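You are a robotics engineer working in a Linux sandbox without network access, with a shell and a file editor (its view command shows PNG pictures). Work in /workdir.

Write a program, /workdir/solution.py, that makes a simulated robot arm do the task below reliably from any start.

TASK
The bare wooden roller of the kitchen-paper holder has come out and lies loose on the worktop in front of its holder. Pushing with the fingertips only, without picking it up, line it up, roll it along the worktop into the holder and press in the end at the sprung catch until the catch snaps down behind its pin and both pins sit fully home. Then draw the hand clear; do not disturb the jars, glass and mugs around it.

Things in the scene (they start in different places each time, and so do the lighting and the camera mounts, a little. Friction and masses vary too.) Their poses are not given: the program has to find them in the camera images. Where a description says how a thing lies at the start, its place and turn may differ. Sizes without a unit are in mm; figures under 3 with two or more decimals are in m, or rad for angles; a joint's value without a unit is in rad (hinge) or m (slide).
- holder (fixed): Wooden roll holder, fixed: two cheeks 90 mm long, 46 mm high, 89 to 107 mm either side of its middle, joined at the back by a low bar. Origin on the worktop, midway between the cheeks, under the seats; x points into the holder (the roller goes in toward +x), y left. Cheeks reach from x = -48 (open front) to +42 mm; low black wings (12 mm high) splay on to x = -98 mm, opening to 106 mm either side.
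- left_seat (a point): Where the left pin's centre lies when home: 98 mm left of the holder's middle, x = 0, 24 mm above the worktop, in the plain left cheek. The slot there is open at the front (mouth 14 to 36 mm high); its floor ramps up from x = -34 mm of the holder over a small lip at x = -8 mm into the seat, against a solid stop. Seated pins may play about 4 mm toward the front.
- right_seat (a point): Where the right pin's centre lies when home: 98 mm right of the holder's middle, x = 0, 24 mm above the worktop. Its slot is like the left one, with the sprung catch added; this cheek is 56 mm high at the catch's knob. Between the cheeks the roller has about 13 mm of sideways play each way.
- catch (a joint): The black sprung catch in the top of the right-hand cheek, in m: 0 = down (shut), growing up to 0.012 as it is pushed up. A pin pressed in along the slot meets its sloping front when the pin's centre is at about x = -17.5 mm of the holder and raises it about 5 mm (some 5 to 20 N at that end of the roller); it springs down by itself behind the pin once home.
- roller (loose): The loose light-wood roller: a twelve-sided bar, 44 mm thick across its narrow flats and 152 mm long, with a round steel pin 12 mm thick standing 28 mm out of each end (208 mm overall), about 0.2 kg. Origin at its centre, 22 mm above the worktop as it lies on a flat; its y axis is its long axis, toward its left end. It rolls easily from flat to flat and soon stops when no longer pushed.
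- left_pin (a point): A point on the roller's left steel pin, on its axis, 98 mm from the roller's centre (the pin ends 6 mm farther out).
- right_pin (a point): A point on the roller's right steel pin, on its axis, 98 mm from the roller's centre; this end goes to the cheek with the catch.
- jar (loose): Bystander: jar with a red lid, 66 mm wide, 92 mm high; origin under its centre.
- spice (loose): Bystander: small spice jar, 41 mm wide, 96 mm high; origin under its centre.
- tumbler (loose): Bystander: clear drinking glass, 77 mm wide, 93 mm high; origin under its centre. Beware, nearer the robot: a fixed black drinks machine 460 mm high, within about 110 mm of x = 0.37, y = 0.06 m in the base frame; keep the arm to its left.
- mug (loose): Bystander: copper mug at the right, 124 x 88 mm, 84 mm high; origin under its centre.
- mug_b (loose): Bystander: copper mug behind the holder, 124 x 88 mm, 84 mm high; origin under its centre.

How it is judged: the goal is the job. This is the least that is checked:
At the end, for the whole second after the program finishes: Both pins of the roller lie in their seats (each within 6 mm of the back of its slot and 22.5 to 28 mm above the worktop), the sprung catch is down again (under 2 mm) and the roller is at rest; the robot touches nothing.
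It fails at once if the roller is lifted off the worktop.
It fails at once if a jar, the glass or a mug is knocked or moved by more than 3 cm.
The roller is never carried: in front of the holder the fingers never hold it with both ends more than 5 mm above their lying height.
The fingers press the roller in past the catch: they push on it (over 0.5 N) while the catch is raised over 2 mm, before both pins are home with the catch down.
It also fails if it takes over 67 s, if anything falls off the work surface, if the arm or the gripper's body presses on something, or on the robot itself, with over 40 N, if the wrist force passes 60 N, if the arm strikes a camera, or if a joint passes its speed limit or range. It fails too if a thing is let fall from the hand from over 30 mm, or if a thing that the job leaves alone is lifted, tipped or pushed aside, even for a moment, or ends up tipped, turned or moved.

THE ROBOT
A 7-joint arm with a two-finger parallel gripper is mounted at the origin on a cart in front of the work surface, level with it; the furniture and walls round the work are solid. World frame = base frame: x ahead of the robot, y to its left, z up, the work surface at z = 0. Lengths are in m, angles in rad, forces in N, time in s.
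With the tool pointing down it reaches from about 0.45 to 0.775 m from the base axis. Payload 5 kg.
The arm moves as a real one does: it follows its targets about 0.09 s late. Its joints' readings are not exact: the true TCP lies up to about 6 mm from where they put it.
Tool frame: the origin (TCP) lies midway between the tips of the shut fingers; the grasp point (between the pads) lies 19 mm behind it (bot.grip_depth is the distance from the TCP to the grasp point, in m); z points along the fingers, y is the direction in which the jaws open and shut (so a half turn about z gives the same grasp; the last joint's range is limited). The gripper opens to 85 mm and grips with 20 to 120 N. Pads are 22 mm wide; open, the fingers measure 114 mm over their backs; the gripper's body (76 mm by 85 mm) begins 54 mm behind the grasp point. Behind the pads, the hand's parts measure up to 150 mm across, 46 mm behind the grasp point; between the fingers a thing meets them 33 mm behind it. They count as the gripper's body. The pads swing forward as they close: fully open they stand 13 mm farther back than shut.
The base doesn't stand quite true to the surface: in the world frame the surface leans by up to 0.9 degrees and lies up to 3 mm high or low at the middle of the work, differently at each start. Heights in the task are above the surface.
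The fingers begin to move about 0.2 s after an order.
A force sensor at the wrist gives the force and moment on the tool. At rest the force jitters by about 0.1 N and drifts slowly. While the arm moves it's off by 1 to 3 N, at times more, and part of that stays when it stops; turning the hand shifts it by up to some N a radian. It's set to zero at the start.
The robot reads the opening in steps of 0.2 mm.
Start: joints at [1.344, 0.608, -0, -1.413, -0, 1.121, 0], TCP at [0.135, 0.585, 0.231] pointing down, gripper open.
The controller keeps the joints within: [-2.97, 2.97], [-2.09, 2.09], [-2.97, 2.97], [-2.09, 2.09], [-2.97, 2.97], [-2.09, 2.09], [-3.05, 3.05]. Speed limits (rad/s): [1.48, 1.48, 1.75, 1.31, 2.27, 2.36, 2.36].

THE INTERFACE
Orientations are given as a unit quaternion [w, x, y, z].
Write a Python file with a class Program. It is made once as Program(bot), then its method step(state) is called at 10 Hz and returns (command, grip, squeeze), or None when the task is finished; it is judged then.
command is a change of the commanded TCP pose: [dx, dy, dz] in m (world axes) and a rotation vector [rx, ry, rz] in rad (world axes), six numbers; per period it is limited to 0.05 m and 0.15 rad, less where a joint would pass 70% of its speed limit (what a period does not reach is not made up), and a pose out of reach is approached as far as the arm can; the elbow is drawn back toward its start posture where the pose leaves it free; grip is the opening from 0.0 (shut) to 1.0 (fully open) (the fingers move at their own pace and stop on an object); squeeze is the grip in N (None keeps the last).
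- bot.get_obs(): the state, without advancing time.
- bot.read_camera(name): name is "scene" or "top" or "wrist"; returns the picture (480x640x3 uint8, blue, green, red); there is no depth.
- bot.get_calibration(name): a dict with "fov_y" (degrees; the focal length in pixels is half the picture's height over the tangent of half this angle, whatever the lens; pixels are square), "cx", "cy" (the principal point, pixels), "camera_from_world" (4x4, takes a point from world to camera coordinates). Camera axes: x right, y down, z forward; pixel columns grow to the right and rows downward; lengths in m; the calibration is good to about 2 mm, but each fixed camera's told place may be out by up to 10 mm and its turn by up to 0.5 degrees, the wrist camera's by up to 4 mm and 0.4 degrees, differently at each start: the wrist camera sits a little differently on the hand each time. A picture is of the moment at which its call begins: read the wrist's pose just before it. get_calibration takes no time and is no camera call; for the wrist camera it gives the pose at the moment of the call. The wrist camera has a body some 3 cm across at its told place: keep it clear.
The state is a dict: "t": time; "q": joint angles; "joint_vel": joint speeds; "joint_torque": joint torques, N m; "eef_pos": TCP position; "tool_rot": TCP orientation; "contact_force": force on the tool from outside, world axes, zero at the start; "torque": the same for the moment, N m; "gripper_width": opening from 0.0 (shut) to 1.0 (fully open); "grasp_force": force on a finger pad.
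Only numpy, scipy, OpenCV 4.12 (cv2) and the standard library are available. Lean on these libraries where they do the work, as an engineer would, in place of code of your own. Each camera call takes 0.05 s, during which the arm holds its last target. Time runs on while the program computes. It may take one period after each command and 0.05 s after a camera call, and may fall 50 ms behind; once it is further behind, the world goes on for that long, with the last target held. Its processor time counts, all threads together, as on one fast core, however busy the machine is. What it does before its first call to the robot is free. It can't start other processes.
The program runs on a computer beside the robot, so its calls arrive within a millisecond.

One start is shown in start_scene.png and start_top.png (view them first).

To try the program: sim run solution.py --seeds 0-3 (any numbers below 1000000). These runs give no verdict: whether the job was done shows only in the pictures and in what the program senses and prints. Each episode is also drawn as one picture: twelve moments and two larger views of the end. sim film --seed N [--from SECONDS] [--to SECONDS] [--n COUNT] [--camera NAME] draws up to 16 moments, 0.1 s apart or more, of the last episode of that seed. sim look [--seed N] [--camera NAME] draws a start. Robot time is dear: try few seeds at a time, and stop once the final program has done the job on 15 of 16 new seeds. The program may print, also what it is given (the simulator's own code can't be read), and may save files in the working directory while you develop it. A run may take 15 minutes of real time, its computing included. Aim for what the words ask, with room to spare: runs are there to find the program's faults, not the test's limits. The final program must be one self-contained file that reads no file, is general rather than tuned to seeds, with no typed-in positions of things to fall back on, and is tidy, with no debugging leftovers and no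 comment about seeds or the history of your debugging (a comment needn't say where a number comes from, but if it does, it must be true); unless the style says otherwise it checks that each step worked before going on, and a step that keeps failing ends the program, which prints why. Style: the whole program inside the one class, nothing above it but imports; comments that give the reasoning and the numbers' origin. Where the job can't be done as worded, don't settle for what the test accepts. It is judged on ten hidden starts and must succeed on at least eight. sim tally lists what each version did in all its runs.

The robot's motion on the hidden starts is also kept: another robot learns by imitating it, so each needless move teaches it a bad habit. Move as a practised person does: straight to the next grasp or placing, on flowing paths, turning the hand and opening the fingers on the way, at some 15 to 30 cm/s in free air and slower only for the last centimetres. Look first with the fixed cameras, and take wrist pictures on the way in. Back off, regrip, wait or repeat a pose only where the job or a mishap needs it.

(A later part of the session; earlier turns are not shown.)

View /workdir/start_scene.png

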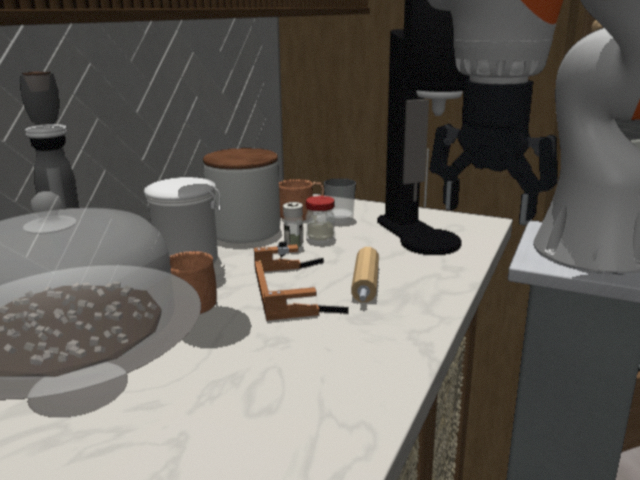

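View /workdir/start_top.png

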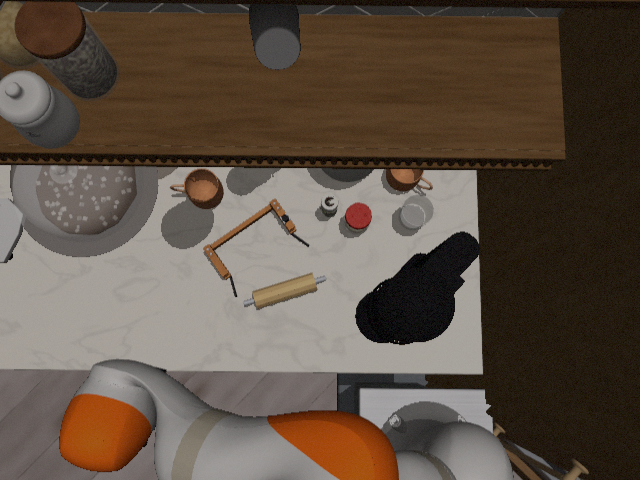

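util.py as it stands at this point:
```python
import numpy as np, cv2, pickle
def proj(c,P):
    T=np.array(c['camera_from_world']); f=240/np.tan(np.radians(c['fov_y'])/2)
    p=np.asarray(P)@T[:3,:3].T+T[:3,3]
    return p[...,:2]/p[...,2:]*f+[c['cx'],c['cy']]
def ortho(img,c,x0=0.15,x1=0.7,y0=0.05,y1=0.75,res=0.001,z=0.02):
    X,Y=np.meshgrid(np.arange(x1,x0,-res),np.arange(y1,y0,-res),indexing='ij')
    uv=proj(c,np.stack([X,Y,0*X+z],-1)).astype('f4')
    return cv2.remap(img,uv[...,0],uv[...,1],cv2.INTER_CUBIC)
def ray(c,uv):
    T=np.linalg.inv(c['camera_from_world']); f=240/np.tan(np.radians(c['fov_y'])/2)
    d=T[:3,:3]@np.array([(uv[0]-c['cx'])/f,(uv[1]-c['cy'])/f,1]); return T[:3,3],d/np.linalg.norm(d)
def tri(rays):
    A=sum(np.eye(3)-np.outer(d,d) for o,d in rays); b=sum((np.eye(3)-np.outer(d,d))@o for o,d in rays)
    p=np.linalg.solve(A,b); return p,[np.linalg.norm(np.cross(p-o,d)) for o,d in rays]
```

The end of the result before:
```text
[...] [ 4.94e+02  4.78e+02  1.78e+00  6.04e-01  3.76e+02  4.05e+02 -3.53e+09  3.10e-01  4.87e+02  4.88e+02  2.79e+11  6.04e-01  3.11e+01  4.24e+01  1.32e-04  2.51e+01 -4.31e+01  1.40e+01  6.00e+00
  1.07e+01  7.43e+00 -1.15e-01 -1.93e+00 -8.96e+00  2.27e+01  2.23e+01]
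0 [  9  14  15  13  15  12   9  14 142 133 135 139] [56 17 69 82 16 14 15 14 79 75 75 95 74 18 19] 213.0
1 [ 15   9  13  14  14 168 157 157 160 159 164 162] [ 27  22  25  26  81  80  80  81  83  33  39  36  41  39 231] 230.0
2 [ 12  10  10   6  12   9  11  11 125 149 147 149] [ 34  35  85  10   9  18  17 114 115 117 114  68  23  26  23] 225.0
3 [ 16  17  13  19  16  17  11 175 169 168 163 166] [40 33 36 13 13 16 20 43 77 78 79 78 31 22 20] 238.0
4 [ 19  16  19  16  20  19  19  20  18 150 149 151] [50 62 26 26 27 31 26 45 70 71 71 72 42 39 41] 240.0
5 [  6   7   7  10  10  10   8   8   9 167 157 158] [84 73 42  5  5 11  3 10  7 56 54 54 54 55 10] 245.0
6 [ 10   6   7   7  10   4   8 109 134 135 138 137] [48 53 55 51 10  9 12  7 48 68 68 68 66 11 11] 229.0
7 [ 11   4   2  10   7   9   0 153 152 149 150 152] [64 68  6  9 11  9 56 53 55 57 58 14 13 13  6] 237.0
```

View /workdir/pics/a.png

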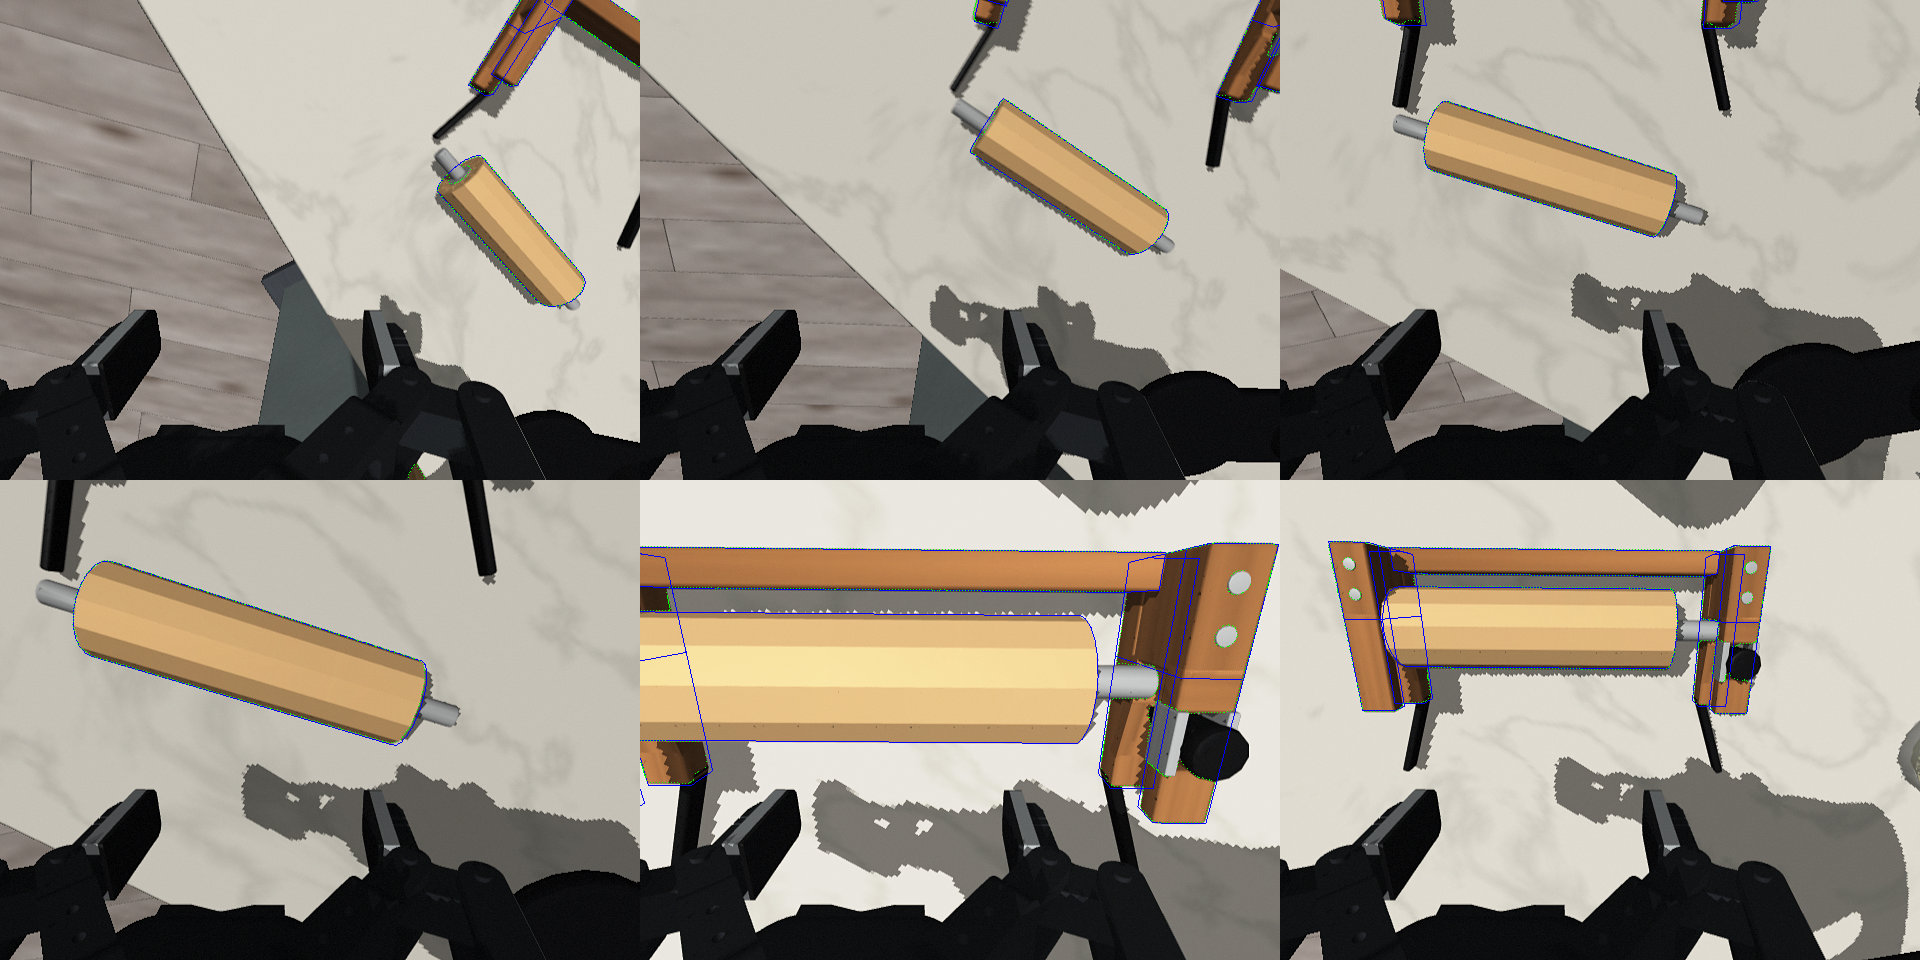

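```bash
cd /workdir; python3 -c "
from util import *
log,pics,o=pickle.load(open('data/e1_504.pkl','rb'))
for st,p in log[::10][:6]:
  q=st['q']; e=st['eef_pos']; print(q.round(3),np.hypot(*e[:2]).round(3),e[2].round(3), np.sqrt(.42**2+.16+2*.42*.4*np.cos(q[3])).round(3), (.42*np.cos(q[1])+.4*np.cos(q[1]-q[3])).round(3))
"
cat > solution.py <<'E'
import itertools

import cv2
import numpy as np
from scipy.interpolate import CubicHermiteSpline
from scipy.optimize import least_squares
from scipy.spatial.transform import Rotation


class Program:
    DT = 0.1
    RADIUS = 0.0224
    AXIS_Z = 0.022
    HALF_LENGTH = 0.076
    PIN_Y = 0.098
    EDGE = np.array([0.011, 0.0, -0.013])
    FINGER_Y = 0.050
    LOW = 0.007
    PRESS_Z = 0.012
    AIM_Y = -0.001
    ROLL_SPEED = 0.12
    ROLL_END = np.radians(60)

    class Failed(Exception):
        """A step did not work; the message says why."""

    def __init__(self, bot):
        cv2.setNumThreads(1)
        self.holder_parts, self.roller_part = self.build_models()
        self.bot = bot
        self.state = bot.get_obs()
        self.tcp = np.array(self.state["eef_pos"])
        self.rot = Rotation.from_quat(self.state["tool_rot"], scalar_first=True)
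        self.edge = self.tcp + self.rot.apply(self.EDGE)
        self.velocity = np.zeros(3)
        self.heading = self.rot.as_euler("xyz")[2]
        self.holder = self.roller = None
        self.job = self.run()

    def step(self, state):
        self.state = state
        try:
            return next(self.job, None)
        except self.Failed as why:
            print("Stopped:", why)
            return None

    # ---- job
    def run(self):
        self.find_from_above()
        yield from self.approach()
        yield from self.line_up()
        yield from self.roll()
        yield from self.press()
        yield from self.withdraw()

    def behind_roller(self):
        x, y, z, skew = self.roller
        reach = self.RADIUS / np.cos(skew) + self.FINGER_Y * abs(np.tan(skew))
        return np.array([x - reach, y - self.RADIUS * np.sin(skew), z - self.AXIS_Z + self.LOW])

    def approach(self):
        yield from self.glide(self.behind_roller() + [-0.025, 0.025, 0.11], [0, -0.13, -0.17], 1.6)
        self.look(shift=0.02, moved=0.001)
        yield from self.glide(self.behind_roller() - [0.008, 0, 0], [0.06, 0, 0], 0.9)

    def line_up(self):
        start = self.behind_roller()
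        x, y, z, skew = self.roller
        travel = max((self.HALF_LENGTH + self.FINGER_Y) * abs(np.tan(skew)), 2.5 * abs(self.AIM_Y - start[1])) + 0.004
        end = np.array([start[0] + travel, self.AIM_Y, start[2]])
        yield from self.glide(end, [0.05, 0, 0], (travel + 0.008) / 0.06)
        self.look(shift=0.002, moved=0.01, guess=[self.hand()[0] + self.RADIUS, self.AIM_Y, z, 0])

    def roll(self):
        start = self.to_holder(self.edge)
        r = self.RADIUS
        flat = self.roller[2] - start[2]
        total = flat + r * self.ROLL_END
        s, v = 0.0, 0.05
        while s < total:
            v = min(v + 0.04, self.ROLL_SPEED)
            s += v * self.DT
            a = max(s - flat, 0) / r
            yield self.command(self.to_world(start + [s + r * (1 - np.cos(a)), 0, min(s, flat) + r * np.sin(a)]))
        top = self.to_holder(self.edge)
        for i in range(8):
            yield self.command(self.edge)
        self.look(shift=0.002, moved=0.03, guess=[top[0] + 0.03, self.AIM_Y, self.AXIS_Z, 0])
        yield from self.glide([self.roller[0] - 0.03, self.roller[1] - 0.012, self.PRESS_Z], [0.03, 0, 0], 0.6)

    def press(self):
        zero = self.state["contact_force"]
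        p = self.to_holder(self.edge)
        while p[0] < -0.01:
            force = np.linalg.norm(self.state["contact_force"] - zero)
            if force > 32:
                break
            p[0] += 0.004 if p[0] < -0.048 else 0.001
            yield self.command(self.to_world(p))

    def withdraw(self):
        self.velocity = np.array([0, 0, 0.])
        p = self.hand()
        yield from self.glide(p + [-0.02, 0, 0.005], [-0.08, 0, 0.06], 0.4)
        yield from self.glide(p + [-0.05, 0, 0.10], [0, 0, 0], 0.8)
        yield self.command(self.edge)
        self.look(shift=0.003, moved=0.008, guess=[0, self.roller[1], 0.024, 0])

    # ---- motion
    @staticmethod
    def place(points, pose):
        c, s = np.cos(pose[3]), np.sin(pose[3])
        return np.asarray(points) @ np.array([[c, s, 0], [-s, c, 0], [0, 0, 1]]) + pose[:3]

    def to_world(self, point):
        return self.place(point, self.holder)

    def to_holder(self, point):
        return self.place(point - self.holder[:3], [0, 0, 0, -self.holder[3]])

    def hand(self):
        rot = Rotation.from_quat(self.state["tool_rot"], scalar_first=True)
        return self.to_holder(self.state["eef_pos"] + rot.apply(self.EDGE))

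    def command(self, edge):
        lean = np.arcsin(max(0.455 - np.hypot(*edge[:2]), 0) / 0.29)
        rot = Rotation.from_euler("ZYX", [self.heading, lean, np.pi])
        tcp = edge - rot.apply(self.EDGE)
        change = np.r_[tcp - self.tcp, (rot * self.rot.inv()).as_rotvec()]
        self.velocity = (edge - self.edge) / self.DT
        self.edge, self.tcp, self.rot = edge, tcp, rot
        return change, 1.0, None

    def glide(self, goal, velocity, seconds):
        steps = max(round(seconds / self.DT), 2)
        end = self.to_world(goal)
        end_velocity = self.to_world(velocity) - self.holder[:3]
        path = CubicHermiteSpline(
            [0, steps * self.DT],
            [[*self.edge, self.heading], [*end, self.holder[3]]],
            [[*self.velocity, 0], [*end_velocity, 0]])
        for point in path(np.arange(1, steps + 1) * self.DT):
            self.heading = point[3]
            yield self.command(point[:3])

    # ---- vision
    def build_models(self):
        boxes = [[(31, 42), (-89, 89), (0, 25)]]
        for y in ((89, 107), (-107, -89)):
            boxes += [[(-48, 42), y, (0, 14)], [(-43.5, 42), y, (36, 46)], [(6, 42), y, (0, 46)]]
        holder = [np.array(list(itertools.product(*box))) / 1000 for box in boxes]
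        roller = np.array([[self.RADIUS * np.cos(a), y, self.RADIUS * np.sin(a)]
                           for a in np.linspace(0, 2 * np.pi, 24, endpoint=False)
                           for y in (-self.HALF_LENGTH, self.HALF_LENGTH)])
        return holder, roller

    @staticmethod
    def project(points, camera):
        pose = np.asarray(camera["camera_from_world"])
        focal = 240 / np.tan(np.radians(camera["fov_y"]) / 2)
        p = points @ pose[:3, :3].T + pose[:3, 3]
        return p[..., :2] / p[..., 2:] * focal + [camera["cx"], camera["cy"]]

    def see_wood(self, name):
        camera = self.bot.get_calibration(name)
        image = self.bot.read_camera(name).astype(np.float32)
        sample = image[::8, ::8].reshape(-1, 3)
        blue = sample[:, 0]
        white = np.median(sample[blue >= np.percentile(blue, 85)], axis=0)
        blue, red = image[..., 0] / white[0], image[..., 2] / white[2]
        wood = ((red - blue) / (red + 0.15) > 0.15).astype(np.uint8)
        return cv2.medianBlur(wood, 3), camera

    def find_from_above(self):
        wood, camera = self.see_wood("top")
        cell, half = 0.004, 32
        grid = np.stack(np.meshgrid(np.arange(0, 0.8, cell), np.arange(0, 0.8, cell), [0.03]), -1)[:, :, 0]
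        plan = cv2.remap(wood.astype(np.float32), self.project(grid, camera).astype(np.float32), None, cv2.INTER_LINEAR)
        poses = []
        for name, parts in (("holder", self.holder_parts), ("roller", [self.roller_part])):
            best = (0, None, None)
            for yaw in np.radians(np.arange(-30, 100, 5)):
                shape = np.zeros((2 * half + 1,) * 2, np.float32)
                for part in parts:
                    corners = (self.place(part, [0, 0, 0, yaw])[:, :2] / cell + half) * 16
                    cv2.fillConvexPoly(shape, cv2.convexHull(corners.astype(np.int32)), 1, shift=4)
                rim = cv2.dilate(shape, np.ones((7, 7))) - shape
                scores = cv2.matchTemplate(plan, shape / shape.sum() - rim / rim.sum(), cv2.TM_CCORR)
                _, score, _, where = cv2.minMaxLoc(scores)
                if score > best[0]:
                    best = (score, where, yaw)
            self.score = best[0]
            if best[0] < 0.4:
                raise self.Failed(f"the top camera does not show the {name}")
            poses.append(np.r_[(np.array(best[1]) + half) * cell, 0, best[2]])
        self.holder = poses[0]
        self.roller = np.r_[self.to_holder(poses[1][:3])[:2], self.AXIS_Z, poses[1][3] - poses[0][3]]
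        self.fit(wood, camera, [0.005, 0.005, 1e-4, 0.1, 0.005, 0.005, 1e-4, 0.1], (3, 1.5))

    def look(self, shift, moved, guess=None):
        wood, camera = self.see_wood("wrist")
        if guess is not None:
            self.roller = np.array(guess)
        self.fit(wood, camera, [shift, shift, min(shift, 0.005), min(shift, 0.005) * 3, moved, moved, 0.001, moved * 8], (60, 12, 3))

    def outline_distance(self, pixels, poses, camera):
        parts = self.holder_parts + [self.place(self.roller_part, poses[4:])]
        distances = []
        for part in parts:
            p = self.project(self.place(part, poses[:4]), camera)
            p = p[cv2.convexHull(p.astype(np.float32), returnPoints=False)[:, 0]]
            side = np.concatenate([p[1:], p[:1]]) - p
            normal = side[:, ::-1] * [1, -1] / np.hypot(*side.T)[:, None]
            distances.append((normal @ pixels.T - (normal * p).sum(1)[:, None]).max(0))
        return np.array(distances)

    def fit(self, wood, camera, spread, gates):
        rows, cols = np.nonzero(wood[:, 1:] != wood[:, :-1])
        across = np.c_[cols + 0.5, rows]
        rows, cols = np.nonzero(wood[1:] != wood[:-1])
        outline = np.r_[across, np.c_[cols, rows + 0.5]]
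        prior, spread = np.r_[self.holder, self.roller], np.array(spread)
        x = np.zeros(8)
        for gate in gates:
            near = outline[abs(self.outline_distance(outline, prior + x * spread, camera).min(0)) < gate]
            near = near[::len(near) // 400 + 1]

            def residuals(x):
                d = self.outline_distance(near, prior + x * spread, camera).min(0) / (gate / 4)
                return np.r_[np.sign(d) * np.sqrt(np.log1p(d * d)), x]
            x = least_squares(residuals, x, method="lm", max_nfev=60, ftol=1e-3).x
        self.holder, self.roller = np.split(prior + x * spread, 2)
        d = self.outline_distance(outline, prior + x * spread, camera)
        on = abs(d.min(0)) < 1.5
        self.support = (on & (d.argmin(0) < 7)).sum(), (on & (d.argmin(0) == 7)).sum()
E
cat > devtail.py <<'E'


Base = Program
import pickle, time, os
class Spy:
    def __init__(s, bot): s.b = bot; s.pics = []
    def get_obs(s): return s.b.get_obs()
    def get_calibration(s, n): return s.b.get_calibration(n)
    def read_camera(s, n):
        c = s.b.get_calibration(n); im = s.b.read_camera(n); s.pics.append([n, im, c]); return im
class Program(Base):
    def __init__(s, bot):
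        s.log = []; super().__init__(Spy(bot)); np.set_printoptions(precision=1, suppress=True, linewidth=200)
    def fit(s, *a, **k):
        t = time.process_time(); pr = np.r_[s.holder, s.roller]; r = super().fit(*a, **k)
        s.bot.pics[-1] += [pr, np.r_[s.holder, s.roller], a[2:]]
        u = [1e3, 1e3, 1e3, 57.3]
        print('t %.2f' % s.state['t'], 'H', s.holder * u, 'R', s.roller * u, 'hand', s.hand() * 1e3, getattr(s, 'support', ''), '%.0f ms' % (1e3 * (time.process_time() - t)))
        return r
    def step(s, st):
        r = super().step(st)
        if s.holder is not None: s.log.append((st, s.hand(), s.to_holder(s.edge), s.holder.copy()))
        if r is None:
            n = '/workdir/data/r_%d_%d.pkl' % tuple(s.bot.pics[0][4][:2] * 1e3); print(n, 'end', st['t'])
            pickle.dump((s.log, s.bot.pics), open(n, 'wb'))
        return r
E
cat > off.py <<'E'
from util import *
import solution,time
np.set_printoptions(precision=1,suppress=True,linewidth=200)
u=[1e3,1e3,1e3,57.3]
class B:
    def __init__(s,d): s.d=d
    def get_obs(s): return s.d['obs']
    def get_calibration(s,n): return s.d[n][1]
    def read_camera(s,n): return s.d[n][0]
if __name__=='__main__':
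  for i in range(8):
    d=pickle.load(open(f'data/s{i}.pkl','rb')); p=solution.Program(B(d)); t=time.process_time(); p.find_from_above()
    print(i,p.holder*u,p.roller*u,p.score,p.support,time.process_time()-t)
    if i==2:
        log,pics,o=pickle.load(open('data/e1_504.pkl','rb')); W=[q for q in pics if q[0]=='wrist']; h,r=p.holder,p.roller
        for k in (1,2,3,5):
          for e in ([0,0],[.015,0],[-.025,0],[0,.015],[0,-.025]):
            d['wrist']=W[k][1:3]; p.holder,p.roller=h+[*e,0,0],r; t=time.process_time(); p.look(.02,.001); print('   ',k,p.holder*u,p.roller*u,p.support,round(time.process_time()-t,3))
E
python3 off.py
```

```text
[ 1.344  0.608  0.    -1.413 -0.     1.121  0.   ] 0.6 0.231 0.624 0.171
[ 1.2    0.541 -0.087 -1.673  0.056  0.93   0.086] 0.536 0.182 0.55 0.12
[ 0.948  0.574 -0.157 -1.828  0.125  0.75   0.131] 0.497 0.121 0.501 0.058
[ 0.908  0.657 -0.108 -1.851  0.11   0.639  0.146] 0.493 0.072 0.494 0.01
[ 0.877  0.795 -0.063 -1.858  0.096  0.491  0.16 ] 0.488 0.002 0.491 -0.059
[ 0.846  0.839 -0.047 -1.747  0.066  0.558  0.17 ] 0.524 0.002 0.527 -0.059
0 [525.8 434.4   0.   32.4] [-131.5    7.7   22.     8.9] 0.9047538042068481 (np.int64(407), np.int64(222)) 0.056068004999999976
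1 [509.3 484.7  -0.   44.4] [-146.7   -2.5   22.    -3.3] 0.8899403810501099 (np.int64(420), np.int64(224)) 0.04662333200000002
2 [504.2 475.3   0.   33.6] [-138.9    3.6   22.   -16.6] 0.8730596303939819 (np.int64(401), np.int64(200)) 0.05294660100000015
    1 [495.7 462.3   5.1  32.8] [-138.2    4.2   20.2  -16.5] (np.int64(257), np.int64(659)) 0.044
    1 [495.7 462.3   5.1  32.8] [-138.2    4.2   20.2  -16.5] (np.int64(257), np.int64(659)) 0.045
    1 [495.8 461.9   4.6  32.8] [-138.2    4.3   21.9  -16.6] (np.int64(244), np.int64(605)) 0.088
    1 [487.8 480.8  -2.9  34. ] [-137.3    1.5   28.1  -17.8] (np.int64(28), np.int64(490)) 0.085
    1 [495.7 462.3   5.1  32.8] [-138.2    4.2   20.2  -16.5] (np.int64(257), np.int64(659)) 0.041
    2 [495.5 464.4   3.   32.8] [-139.2    3.7   22.3  -16.4] (np.int64(160), np.int64(760)) 0.04
    2 [495.5 464.4   3.   32.8] [-139.2    3.7   22.3  -16.4] (np.int64(158), np.int64(760)) 0.041
    2 [495.5 464.5   3.   32.8] [-139.2    3.7   22.3  -16.4] (np.int64(164), np.int64(760)) 0.039
    2 [495.5 464.5   3.   32.8] [-139.2    3.7   22.3  -16.4] (np.int64(162), np.int64(760)) 0.041
    2 [495.5 464.4   2.9  32.8] [-139.2    3.7   22.3  -16.4] (np.int64(154), np.int64(760)) 0.042
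    3 [494.7 465.6   4.2  33.1] [-138.8    4.1   21.3  -16.6] (np.int64(169), np.int64(772)) 0.042
    3 [494.7 465.6   4.2  33.1] [-138.8    4.1   21.3  -16.6] (np.int64(169), np.int64(772)) 0.047
    3 [494.7 465.6   4.3  33.1] [-138.8    4.1   21.3  -16.6] (np.int64(169), np.int64(772)) 0.046
    3 [494.7 465.6   4.2  33.1] [-138.8    4.1   21.3  -16.6] (np.int64(169), np.int64(772)) 0.044
    3 [494.7 465.6   4.2  33.1] [-138.8    4.1   21.3  -16.6] (np.int64(169), np.int64(772)) 0.048
    5 [494.4 466.5   2.9  33.2] [-138.9    3.6   22.1  -16.7] (np.int64(0), np.int64(1066)) 0.036
    5 [494.5 466.5   2.9  33.2] [-138.9    3.6   22.1  -16.7] (np.int64(0), np.int64(1066)) 0.037
    5 [494.3 466.5   2.9  33.2] [-138.9    3.6   22.1  -16.7] (np.int64(0), np.int64(1066)) 0.035
    5 [494.4 466.6   2.9  33.2] [-138.9    3.6   22.1  -16.7] (np.int64(0), np.int64(1066)) 0.034
    5 [494.5 466.4   2.9  33.2] [-138.9    3.7   22.1  -16.7] (np.int64(0), np.int64(1066)) 0.031
3 [479.6 447.2   0.   40.1] [-154.3   -1.2   22.   -12.9] 0.8672546148300171 (np.int64(404), np.int64(212)) 0.04960965599999989
4 [504.3 408.4  -0.   33.6] [-136.2   -1.9   22.   -12.8] 0.8801945447921753 (np.int64(412), np.int64(210)) 0.040798861999999936
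5 [496.6 415.2  -0.   35.8] [-154.2   -2.9   22.   -17. ] 0.8815493583679199 (np.int64(404), np.int64(202)) 0.04673324199999973
6 [478.5 371.2   0.   37.6] [-126.2    2.2   22.    -6.4] 0.9060977101325989 (np.int64(404), np.int64(214)) 0.049737577000000144
7 [512.4 470.4   0.   35.6] [-148.6    6.2   22.    12.5] 0.8794838190078735 (np.int64(418), np.int64(226)) 0.050245596999999975
```

```bash
cd /workdir; cat > show.py <<'E'
from util import *
import sys
np.set_printoptions(precision=1,suppress=True,linewidth=200)
log,pics=pickle.load(open(sys.argv[1],'rb')); t0=float(sys.argv[2]) if len(sys.argv)>2 else 0
for st,hand,cmd,h in log:
    c,s=np.cos(h[3]),np.sin(h[3]); M=np.array([[c,s,0],[-s,c,0],[0,0,1]])
    if st['t']>=t0: print('%.2f'%st['t'],'hand',hand*1e3,'next',cmd*1e3,'F',M@st['contact_force'],'pad %.2f'%st['grasp_force'],'q4 %.2f'%st['q'][3])
E
cat solution.py devtail.py > dev.py; sim run dev.py --seeds 2; python3 show.py $(ls -t data/r_*|head -1) 1.5; sim film --seed 2 --from 3.3 --to 4.8 --n 16 --camera wrist
```

```text
seed 2: ran (11.25 s)
  peaks (forces smoothed over 0.04 s; joint_speed as a share of its limit): {'wrist_N': 39.21, 'joint_speed': 0.53}
  printed:
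    t 0.00 H [504.3 475.1   0.   33.5] R [-138.7    4.5   22.   -16.6] hand [-239.4  302.9  244.3] (np.int64(402), np.int64(200)) 28 ms
    t 1.65 H [495.2 464.2   3.1  33.1] R [-139.2    4.9   21.8  -16.8] hand [-189.    49.9  126.4] (np.int64(32), np.int64(796)) 32 ms
    t 3.40 H [495.7 466.1   4.1  33.1] R [-122.2    3.8   22.3    0. ] hand [-141.3   -1.8    5.6] (np.int64(104), np.int64(1091)) 32 ms
    t 4.65 H [493.4 466.7   5.2  33.2] R [-22.5   1.9  23.6  -0.3] hand [-74.7  -4.   42.7] (np.int64(907), np.int64(814)) 36 ms
    t 9.90 H [493.6 465.7   4.6  33.1] R [ 0.4  1.4 27.5  0.2] hand [-66.8  -9.3 111.2] (np.int64(1391), np.int64(652)) 36 ms
    /workdir/data/r_504_475.pkl end 9.9
seed 2 drawn, picture: /workdir/pics/film_10_2.png
1 run
1.55 hand [-203.2   63.6  144.8] next [-202.    35.9  117. ] F [ 0.4 -0.2 -0.3] pad 0.00 q4 -1.81
1.65 hand [-189.    49.9  126.4] next [-188.8   26.2   97.3] F [-0.1 -0.3  0.2] pad 0.00 q4 -1.83
1.80 hand [-188.6   35.   108.9] next [-189.8   17.7   80.6] F [-0.2  1.2  1.6] pad 0.00 q4 -1.85
1.90 hand [-188.9   24.5   93.4] next [-191.2   12.3   64.3] F [-0.4 -0.4  1.3] pad 0.00 q4 -1.86
2.00 hand [-190.    16.7   76.9] next [-192.7    9.4   49.1] F [-0.4  0.5 -0.4] pad 0.00 q4 -1.87
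2.10 hand [-191.5   11.8   60.9] next [-193.8    8.4   35.3] F [ 0.  -0.6 -0.4] pad 0.00 q4 -1.88
2.20 hand [-192.8    9.3   46. ] next [-194.1    8.8   23.7] F [-0.3  0.2 -0.5] pad 0.00 q4 -1.88
2.30 hand [-193.8    8.6   32.8] next [-193.1    9.8   14.7] F [ 0.  -0.6 -0.1] pad 0.00 q4 -1.89
2.40 hand [-193.8    9.    21.8] next [-190.4   10.8    8.9] F [-0.6  0.   0.2] pad 0.00 q4 -1.88
2.50 hand [-192.4   10.    13.6] next [-185.6   11.3    6.8] F [-0.7 -0.2 -0.6] pad 0.00 q4 -1.87
2.60 hand [-189.3   10.9    8.8] next [-180.4   11.2    5.3] F [-0.7 -0.4 -0.1] pad 0.00 q4 -1.86
2.70 hand [-184.4   11.3    6.5] next [-174.3   10.     4.5] F [-0.8 -0.3  0.4] pad 0.00 q4 -1.85
2.80 hand [-178.9   10.8    5.2] next [-167.7    8.     4.4] F [-0.6  0.3 -0.6] pad 0.00 q4 -1.83
2.90 hand [-172.8    9.5    4.6] next [-160.9    5.7    4.8] F [-0.5  0.7 -0.5] pad 0.00 q4 -1.81
3.00 hand [-166.1    7.5    4.5] next [-154.     3.2    5.4] F [-0.6 -0.4  0.4] pad 0.10 q4 -1.80
3.10 hand [-159.3    5.1    4.9] next [-147.3    1.1    6.1] F [-0.3  0.  -0.6] pad 0.08 q4 -1.78
3.20 hand [-152.5    2.8    5.5] next [-141.1   -0.4    6.6] F [-0.8 -0.2  0. ] pad 0.08 q4 -1.76
3.30 hand [-145.9    0.8    6.2] next [-135.7   -1.     6.8] F [-0.5 -0.7  0.1] pad 0.08 q4 -1.74
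3.40 hand [-141.3   -1.8    5.6] next [-128.1   -2.4   14.8] F [-0.5 -0.3 -0. ] pad 0.12 q4 -1.72
3.55 hand [-134.6   -2.4    8.5] next [-115.6   -2.4   26.8] F [-1.5 -0.3 -1.2] pad 0.22 q4 -1.70
3.65 hand [-125.    -2.3   17.7] next [-98.3  -2.4  37.4] F [-1.2 -0.7 -0.9] pad 0.00 q4 -1.67
3.75 hand [-111.1   -2.2   29. ] next [-76.3  -2.4  43.7] F [-1.2  0.4  0.8] pad 0.00 q4 -1.63
3.85 hand [-92.6  -2.1  38.4] next [-76.3  -2.4  43.7] F [-1.1  0.1  1.9] pad 0.00 q4 -1.57
3.95 hand [-77.8  -2.4  43.3] next [-76.3  -2.4  43.7] F [ 2.9 -0.2  1.2] pad 0.00 q4 -1.53
4.05 hand [-76.3  -2.4  43.7] next [-76.3  -2.4  43.7] F [-0.1 -0.7 -0. ] pad 0.00 q4 -1.52
4.15 hand [-76.3  -2.4  43.7] next [-76.3  -2.4  43.7] F [-0.2 -0.3 -0. ] pad 0.00 q4 -1.52
4.25 hand [-76.3  -2.4  43.7] next [-76.3  -2.4  43.7] F [-0.3 -0.4 -0.3] pad 0.00 q4 -1.52
4.35 hand [-76.3  -2.4  43.7] next [-76.3  -2.4  43.7] F [-0.2 -0.5  0. ] pad 0.00 q4 -1.52
4.45 hand [-76.3  -2.4  43.7] next [-76.3  -2.4  43.7] F [-0.1 -0.5  0.2] pad 0.00 q4 -1.52
4.55 hand [-76.3  -2.4  43.7] next [-76.3  -2.4  43.7] F [ 0.1 -0.6  0. ] pad 0.00 q4 -1.52
4.65 hand [-74.7  -4.   42.7] next [-73.5  -4.4  40.4] F [ 0.1 -0.7 -0. ] pad 0.00 q4 -1.52
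4.80 hand [-74.3  -4.1  42. ] next [-70.3  -5.6  34.7] F [-0.  -0.3  0.3] pad 0.00 q4 -1.52
4.90 hand [-72.5  -4.7  38.9] next [-65.9  -7.1  27.3] F [-0.7 -0.1  0.4] pad 0.00 q4 -1.51
5.00 hand [-69.1  -5.9  32.9] next [-60.9  -8.5  20. ] F [-0.6  0.3 -0.9] pad 0.00 q4 -1.50
5.10 hand [-64.6  -7.4  25.7] next [-56.2  -9.7  14.3] F [-0.2 -0.9 -0.7] pad 0.00 q4 -1.48
5.20 hand [-59.9  -8.8  18.8] next [-52.5 -10.1  12. ] F [-0.3 -0.  -0.8] pad 0.00 q4 -1.46
5.30 hand [-55.5  -9.8  14. ] next [-48.5 -10.1  12. ] F [-0.2  0.2 -0.9] pad 0.00 q4 -1.45
5.40 hand [-51.6 -10.1  12.2] next [-44.5 -10.1  12. ] F [-0.3  0.3 -0.1] pad 0.00 q4 -1.43
5.50 hand [-47.6 -10.1  12. ] next [-43.5 -10.1  12. ] F [-0.9  0.1 -0.1] pad 0.00 q4 -1.42
5.60 hand [-44.5 -10.1  12. ] next [-42.5 -10.1  12. ] F [ 0.2  0.2 -0.1] pad 0.00 q4 -1.41
5.70 hand [-43.3 -10.1  12. ] next [-41.5 -10.1  12. ] F [-0.2 -0.4  0.4] pad 0.00 q4 -1.40
5.80 hand [-42.3 -10.1  12. ] next [-40.5 -10.1  12. ] F [-1.2 -0.4  0.6] pad 0.41 q4 -1.40
5.90 hand [-41.3 -10.1  12. ] next [-39.5 -10.1  12. ] F [-1.2 -0.   0.5] pad 0.41 q4 -1.40
6.00 hand [-40.3 -10.1  12. ] next [-38.5 -10.1  12. ] F [-1.1 -0.1  0.4] pad 0.40 q4 -1.39
6.10 hand [-39.3 -10.1  12. ] next [-37.5 -10.1  12. ] F [-0.9  0.1  0.3] pad 0.40 q4 -1.39
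6.20 hand [-38.3 -10.1  12. ] next [-36.5 -10.1  12. ] F [-0.6 -0.3  0.2] pad 0.40 q4 -1.38
6.30 hand [-37.3 -10.1  12. ] next [-35.5 -10.1  12. ] F [-0.8 -0.9 -0. ] pad 0.40 q4 -1.38
6.40 hand [-36.3 -10.1  12. ] next [-34.5 -10.1  12. ] F [-1.5 -0.3  0.2] pad 0.40 q4 -1.38
6.50 hand [-35.4 -10.1  12. ] next [-33.5 -10.1  12. ] F [-3.5  0.1  0.2] pad 1.29 q4 -1.37
6.60 hand [-34.5 -10.   11.9] next [-32.5 -10.1  12. ] F [-4.   1.   0.4] pad 1.50 q4 -1.37
6.70 hand [-33.5 -10.   11.9] next [-31.5 -10.1  12. ] F [-1.   0.2 -0.2] pad 0.36 q4 -1.37
6.80 hand [-32.3 -10.1  12. ] next [-30.5 -10.1  12. ] F [-2.5 -0.5  0.3] pad 1.35 q4 -1.36
6.90 hand [-31.7 -10.2  11.8] next [-29.5 -10.1  12. ] F [-6.2 -0.4  0.9] pad 2.95 q4 -1.36
7.00 hand [-30.8 -10.2  11.8] next [-28.5 -10.1  12. ] F [-6.5 -0.7  1.1] pad 3.14 q4 -1.35
7.10 hand [-29.8 -10.2  11.8] next [-27.5 -10.1  12. ] F [-6.7 -0.5  0.9] pad 2.98 q4 -1.35
7.20 hand [-28.7 -10.2  11.8] next [-26.5 -10.1  12. ] F [-5.8 -0.7  1.1] pad 2.55 q4 -1.35
7.30 hand [-27.7 -10.2  11.8] next [-25.5 -10.1  12. ] F [-5.1 -0.6  0.9] pad 2.34 q4 -1.34
7.40 hand [-26.6 -10.2  11.9] next [-24.5 -10.1  12. ] F [-4.2 -0.3  0.6] pad 1.86 q4 -1.34
7.50 hand [-25.5 -10.2  11.9] next [-23.5 -10.1  12. ] F [-3.1 -0.5  0.4] pad 1.28 q4 -1.33
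7.60 hand [-24.4 -10.2  11.9] next [-22.5 -10.1  12. ] F [-1.  -0.4  0.3] pad 0.25 q4 -1.33
7.70 hand [-23.2 -10.1  12. ] next [-21.5 -10.1  12. ] F [-0.2  0.  -0.4] pad 0.00 q4 -1.33
7.80 hand [-22.2 -10.1  12. ] next [-20.5 -10.1  12. ] F [-0.5 -0.  -0.2] pad 0.00 q4 -1.32
7.90 hand [-21.2 -10.1  12. ] next [-19.5 -10.1  12. ] F [-0.9 -0.  -0.3] pad 0.00 q4 -1.32
8.00 hand [-20.2 -10.1  12. ] next [-18.5 -10.1  12. ] F [-0.3 -0.5  0.1] pad 0.00 q4 -1.32
8.10 hand [-19.2 -10.1  12. ] next [-17.5 -10.1  12. ] F [-0.2 -0.4  0.7] pad 0.00 q4 -1.31
8.20 hand [-18.4 -10.1  11.9] next [-16.5 -10.1  12. ] F [-5.  -0.   1.1] pad 2.41 q4 -1.31
8.30 hand [-18.1 -10.1  11.7] next [-15.5 -10.1  12. ] F [-13.4   0.1   2.6] pad 6.53 q4 -1.30
8.40 hand [-17.9 -10.1  11.5] next [-14.5 -10.1  12. ] F [-21.7  -0.5   3.8] pad 10.80 q4 -1.30
8.50 hand [-17.6 -10.1  11.2] next [-13.5 -10.1  12. ] F [-30.2  -0.9   4.6] pad 15.09 q4 -1.30
8.60 hand [-17.4 -10.1  10.9] next [-15.7 -10.1  11.5] F [-39.   -1.1   5.4] pad 19.38 q4 -1.29
8.70 hand [-17.5 -10.1  10.6] next [-21.4 -10.1  10.9] F [-32.3  -0.9   4. ] pad 16.04 q4 -1.29
8.80 hand [-18.7 -10.   10.7] next [-29.2 -10.1  11.9] F [-2.7 -0.3  0.2] pad 1.48 q4 -1.30
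8.90 hand [-23.5 -10.1  11.2] next [-37.4 -10.1  15.9] F [ 0.6 -0.2 -0.3] pad 0.00 q4 -1.33
9.00 hand [-31.2 -10.1  13. ] next [-45.  -10.1  23. ] F [-0.7  0.1 -0.4] pad 0.00 q4 -1.36
9.10 hand [-39.2 -10.1  17.8] next [-51.4 -10.1  35.2] F [-0.4 -0.2 -0.4] pad 0.00 q4 -1.39
9.20 hand [-46.5 -10.1  26.2] next [-56.5 -10.1  50.6] F [ 0.1  0.  -1.8] pad 0.00 q4 -1.42
9.30 hand [-52.5 -10.1  39. ] next [-60.6 -10.1  67.4] F [-0.3 -0.5 -0.7] pad 0.00 q4 -1.44
9.40 hand [-57.4 -10.1  54.6] next [-63.7 -10.1  83.6] F [-0.1  0.1  0.2] pad 0.00 q4 -1.46
9.50 hand [-61.2 -10.1  71.1] next [-65.8 -10.1  97.5] F [-0.5 -0.7 -0.7] pad 0.00 q4 -1.48
9.60 hand [-64.  -10.1  86.7] next [-67.  -10.1 107.2] F [-0.5 -1.2 -0.3] pad 0.00 q4 -1.49
9.70 hand [-65.8 -10.1  99.5] next [-67.4 -10.1 110.9] F [-0.2 -0.9  0.7] pad 0.00 q4 -1.49
9.80 hand [-66.8 -10.1 107.6] next [-67.4 -10.1 110.9] F [-0.5 -0.5  0.7] pad 0.00 q4 -1.49
9.90 hand [-66.8  -9.3 111.2] next [-67.   -9.3 111.5] F [-0.3 -0.3  0.1] pad 0.00 q4 -1.49
picture: /workdir/pics/part_0_2.png
```

View /workdir/pics/part_0_2.png

View /workdir/pics/film_10_2.png

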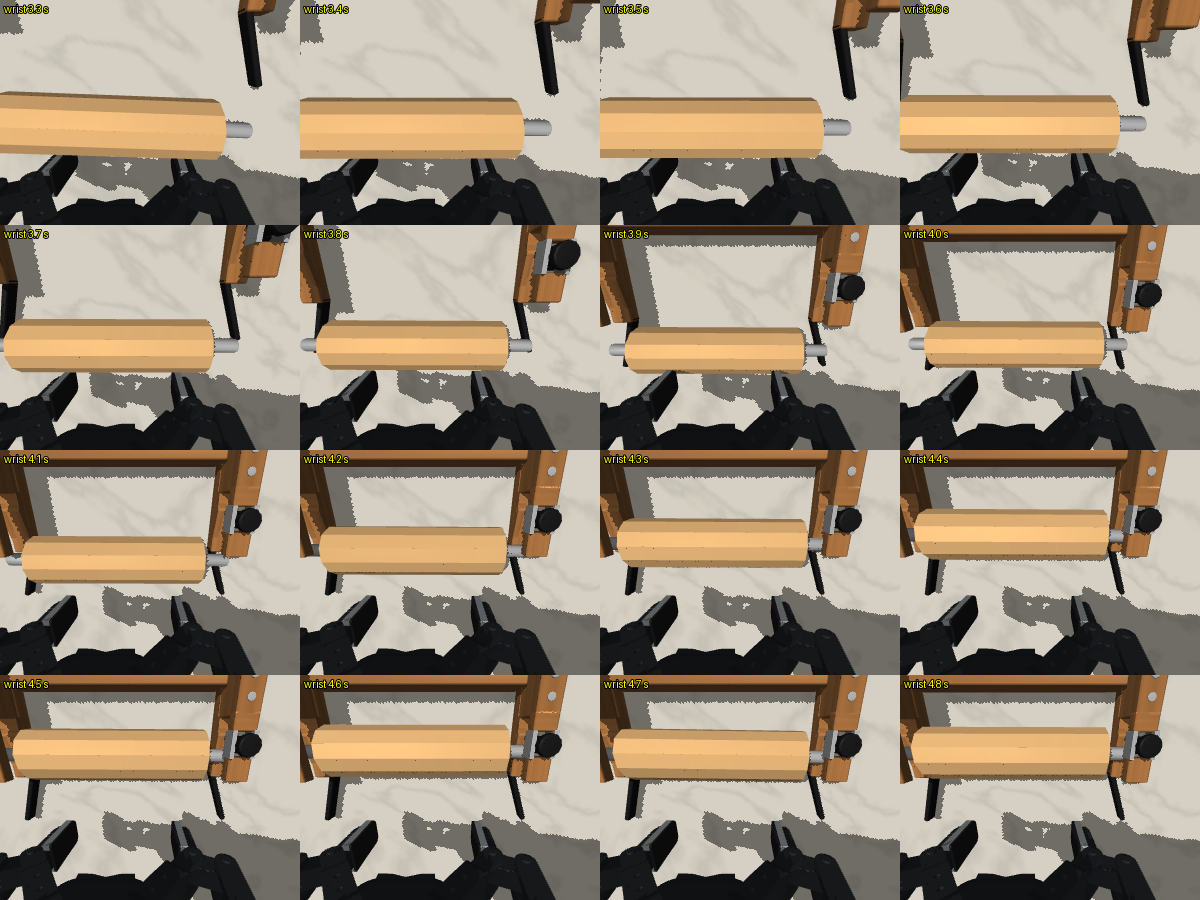

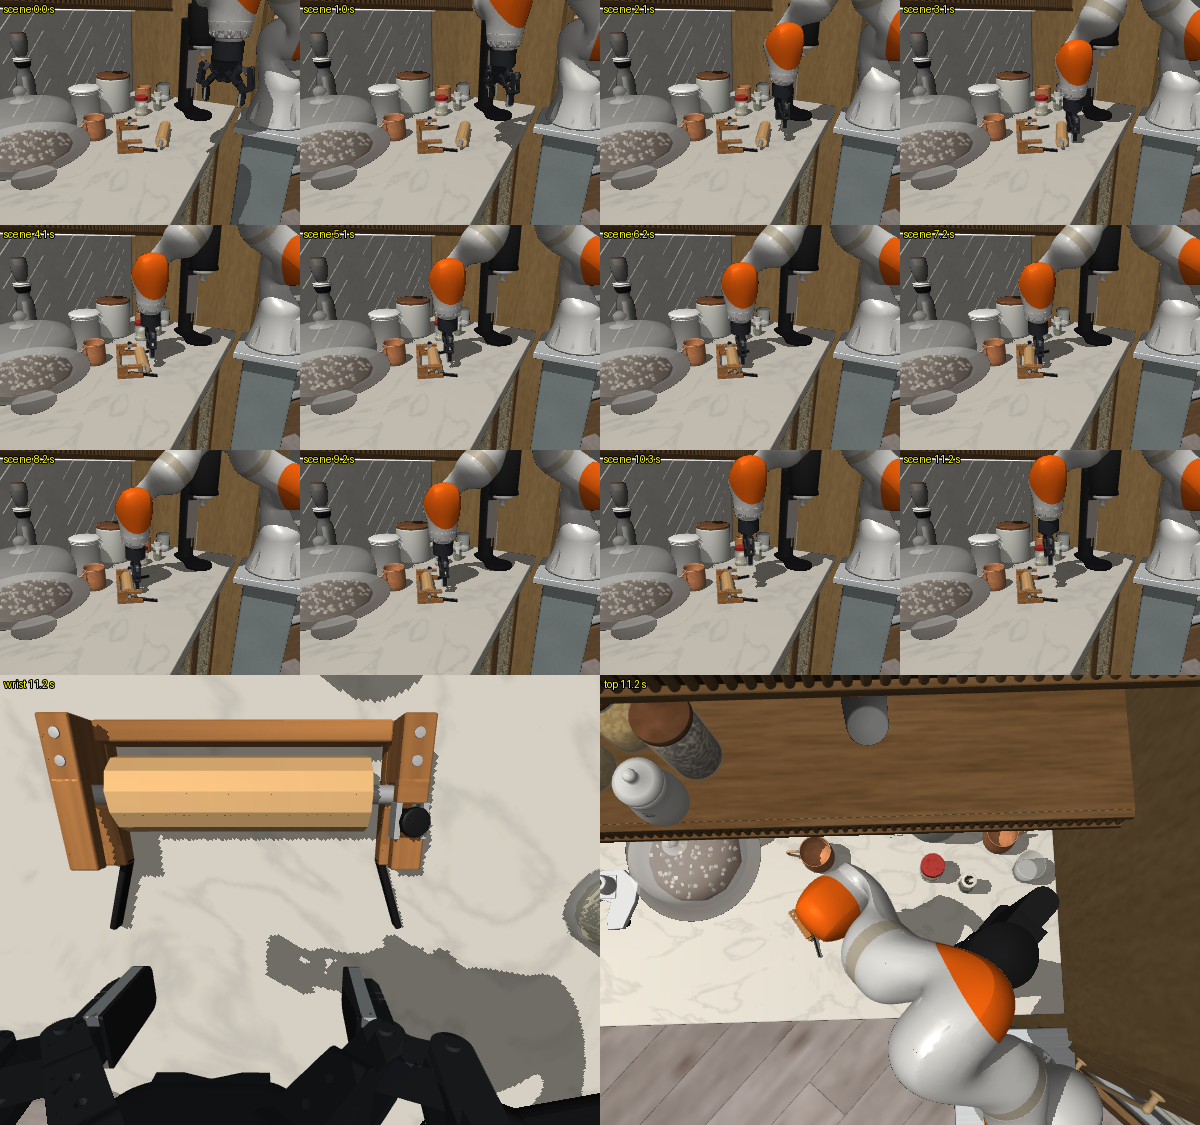

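```bash
cd /workdir; cat > off2.py <<'E'
from off import *
d=pickle.load(open('data/s2.pkl','rb')); p=solution.Program(B(d))
log,pics,o=pickle.load(open('data/e1_504.pkl','rb')); W=[q for q in pics if q[0]=='wrist']
for k in (12,13,14,15,17,19,22,24,25):
    d['wrist']=W[k][1:3]; p.holder=np.array([.4936,.4665,.0046,.578]); p.state=W[k][3]; p.roller=np.array([min(p.hand()[0]+.019,0),.012,.023,0])
    if k>22: p.roller[0]=0
    w,c=p.see_wood('wrist'); p.fit(w,c,[.005,.005,.005,.02,.005,.005,.01,.03],(20,6,3,2)); print(k,p.holder*u,p.roller*u,p.support)
for i in range(8):
  d=pickle.load(open(f'data/s{i}.pkl','rb'))
  for n in ('top','wrist'):
    im=d[n][0].astype('f4'); s=im[::8,::8].reshape(-1,3); wh=np.median(s[s[:,0]>=np.percentile(s[:,0],85)],0); f=im/wh; sc=(f[...,2]-f[...,0])/(f[...,2]+.15)
    sc=cv2.medianBlur(sc,3); sc=sc[190:340,190:345] if n=='top' else sc[:400,420:]
    print(i,n,wh,np.histogram(sc,np.arange(-.05,.6,.05))[0])
E
python3 off2.py
```

```text
12 [494.4 466.4   6.1  33.1] [-77.5  11.4  20.9   0.6] (np.int64(455), np.int64(1021))
13 [494.8 466.9   6.1  33.1] [-62.   11.6  21.2   0.5] (np.int64(558), np.int64(1023))
14 [493.7 466.3   6.4  33.2] [-44.6  11.7  21.5   0.5] (np.int64(944), np.int64(1004))
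15 [494.8 465.8   4.1  33.1] [-30.2  12.8  23.8   0.6] (np.int64(1241), np.int64(993))
17 [493.3 467.4   5.5  33.1] [-21.5  10.9  23.2   0.6] (np.int64(1261), np.int64(1007))
19 [495.  465.4   2.8  33.1] [-13.5  14.3  28.8   0.5] (np.int64(1090), np.int64(1025))
22 [494.7 465.4   3.1  33.2] [ 0.1 14.2 28.1  0.5] (np.int64(1152), np.int64(938))
24 [493.9 466.3   4.3  33.1] [ 0.3 12.2 25.3  0.2] (np.int64(1314), np.int64(970))
25 [493.7 465.8   4.6  33.3] [ 0.3 12.4 27.  -0. ] (np.int64(1394), np.int64(606))
0 top [141. 148. 153.] [ 3763 15499   186   103    80   167    91  1139   158   917   701    85]
0 wrist [204. 213. 214.] [69334  8630   108    76    85    85   122  4890  1151   783   705     0]
1 top [140. 151. 159.] [ 9490 10976   121    78    76    83    77   857   391   183   647   139]
1 wrist [210. 225. 231.] [ 1585 76541   392   160   291  1716  1524  4584   138   992    77     0]
2 top [147. 156. 162.] [ 8199 11944   146    78    90   105    83   964   331   460   716    27]
2 wrist [211. 222. 226.] [28776 47656   125    73    89   126   239  3318  2328  1799  1751     0]
3 top [146. 151. 156.] [ 1353 18640   123    91    63    95    74  1094   150   820   651    35]
3 wrist [229. 237. 238.] [23148 53890   171    62    95   117  1241  3514  2593   218  1841     0]
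4 top [166. 165. 166.] [  207 15588  3512   193   120   124   115   426   827   437  1240   305]
4 wrist [240. 240. 239.] [21342 58487   949    93   111   857  1118  1955  2131   311   646     0]
5 top [161. 161. 162.] [ 8527 10831   508   185   111    83    72   497   665   261   591   705]
5 wrist [240. 245. 242.] [ 5568 73068  1276   160    90   100   859  3323  1270   619   225  1083]
6 top [156. 156. 160.] [ 9081 10660   238   155   145   409   680   943   466   473     0     0]
6 wrist [228. 229. 228.] [ 1662 78022   324   110    90   104   156  1339  3118   341  1908     0]
7 top [155. 162. 167.] [ 7915 11640   168    76    79    80    74   798   541   594   760    66]
7 wrist [230. 236. 238.] [ 2464 75096   206   120   102    66   254  2952  4667    87   596   295]
```

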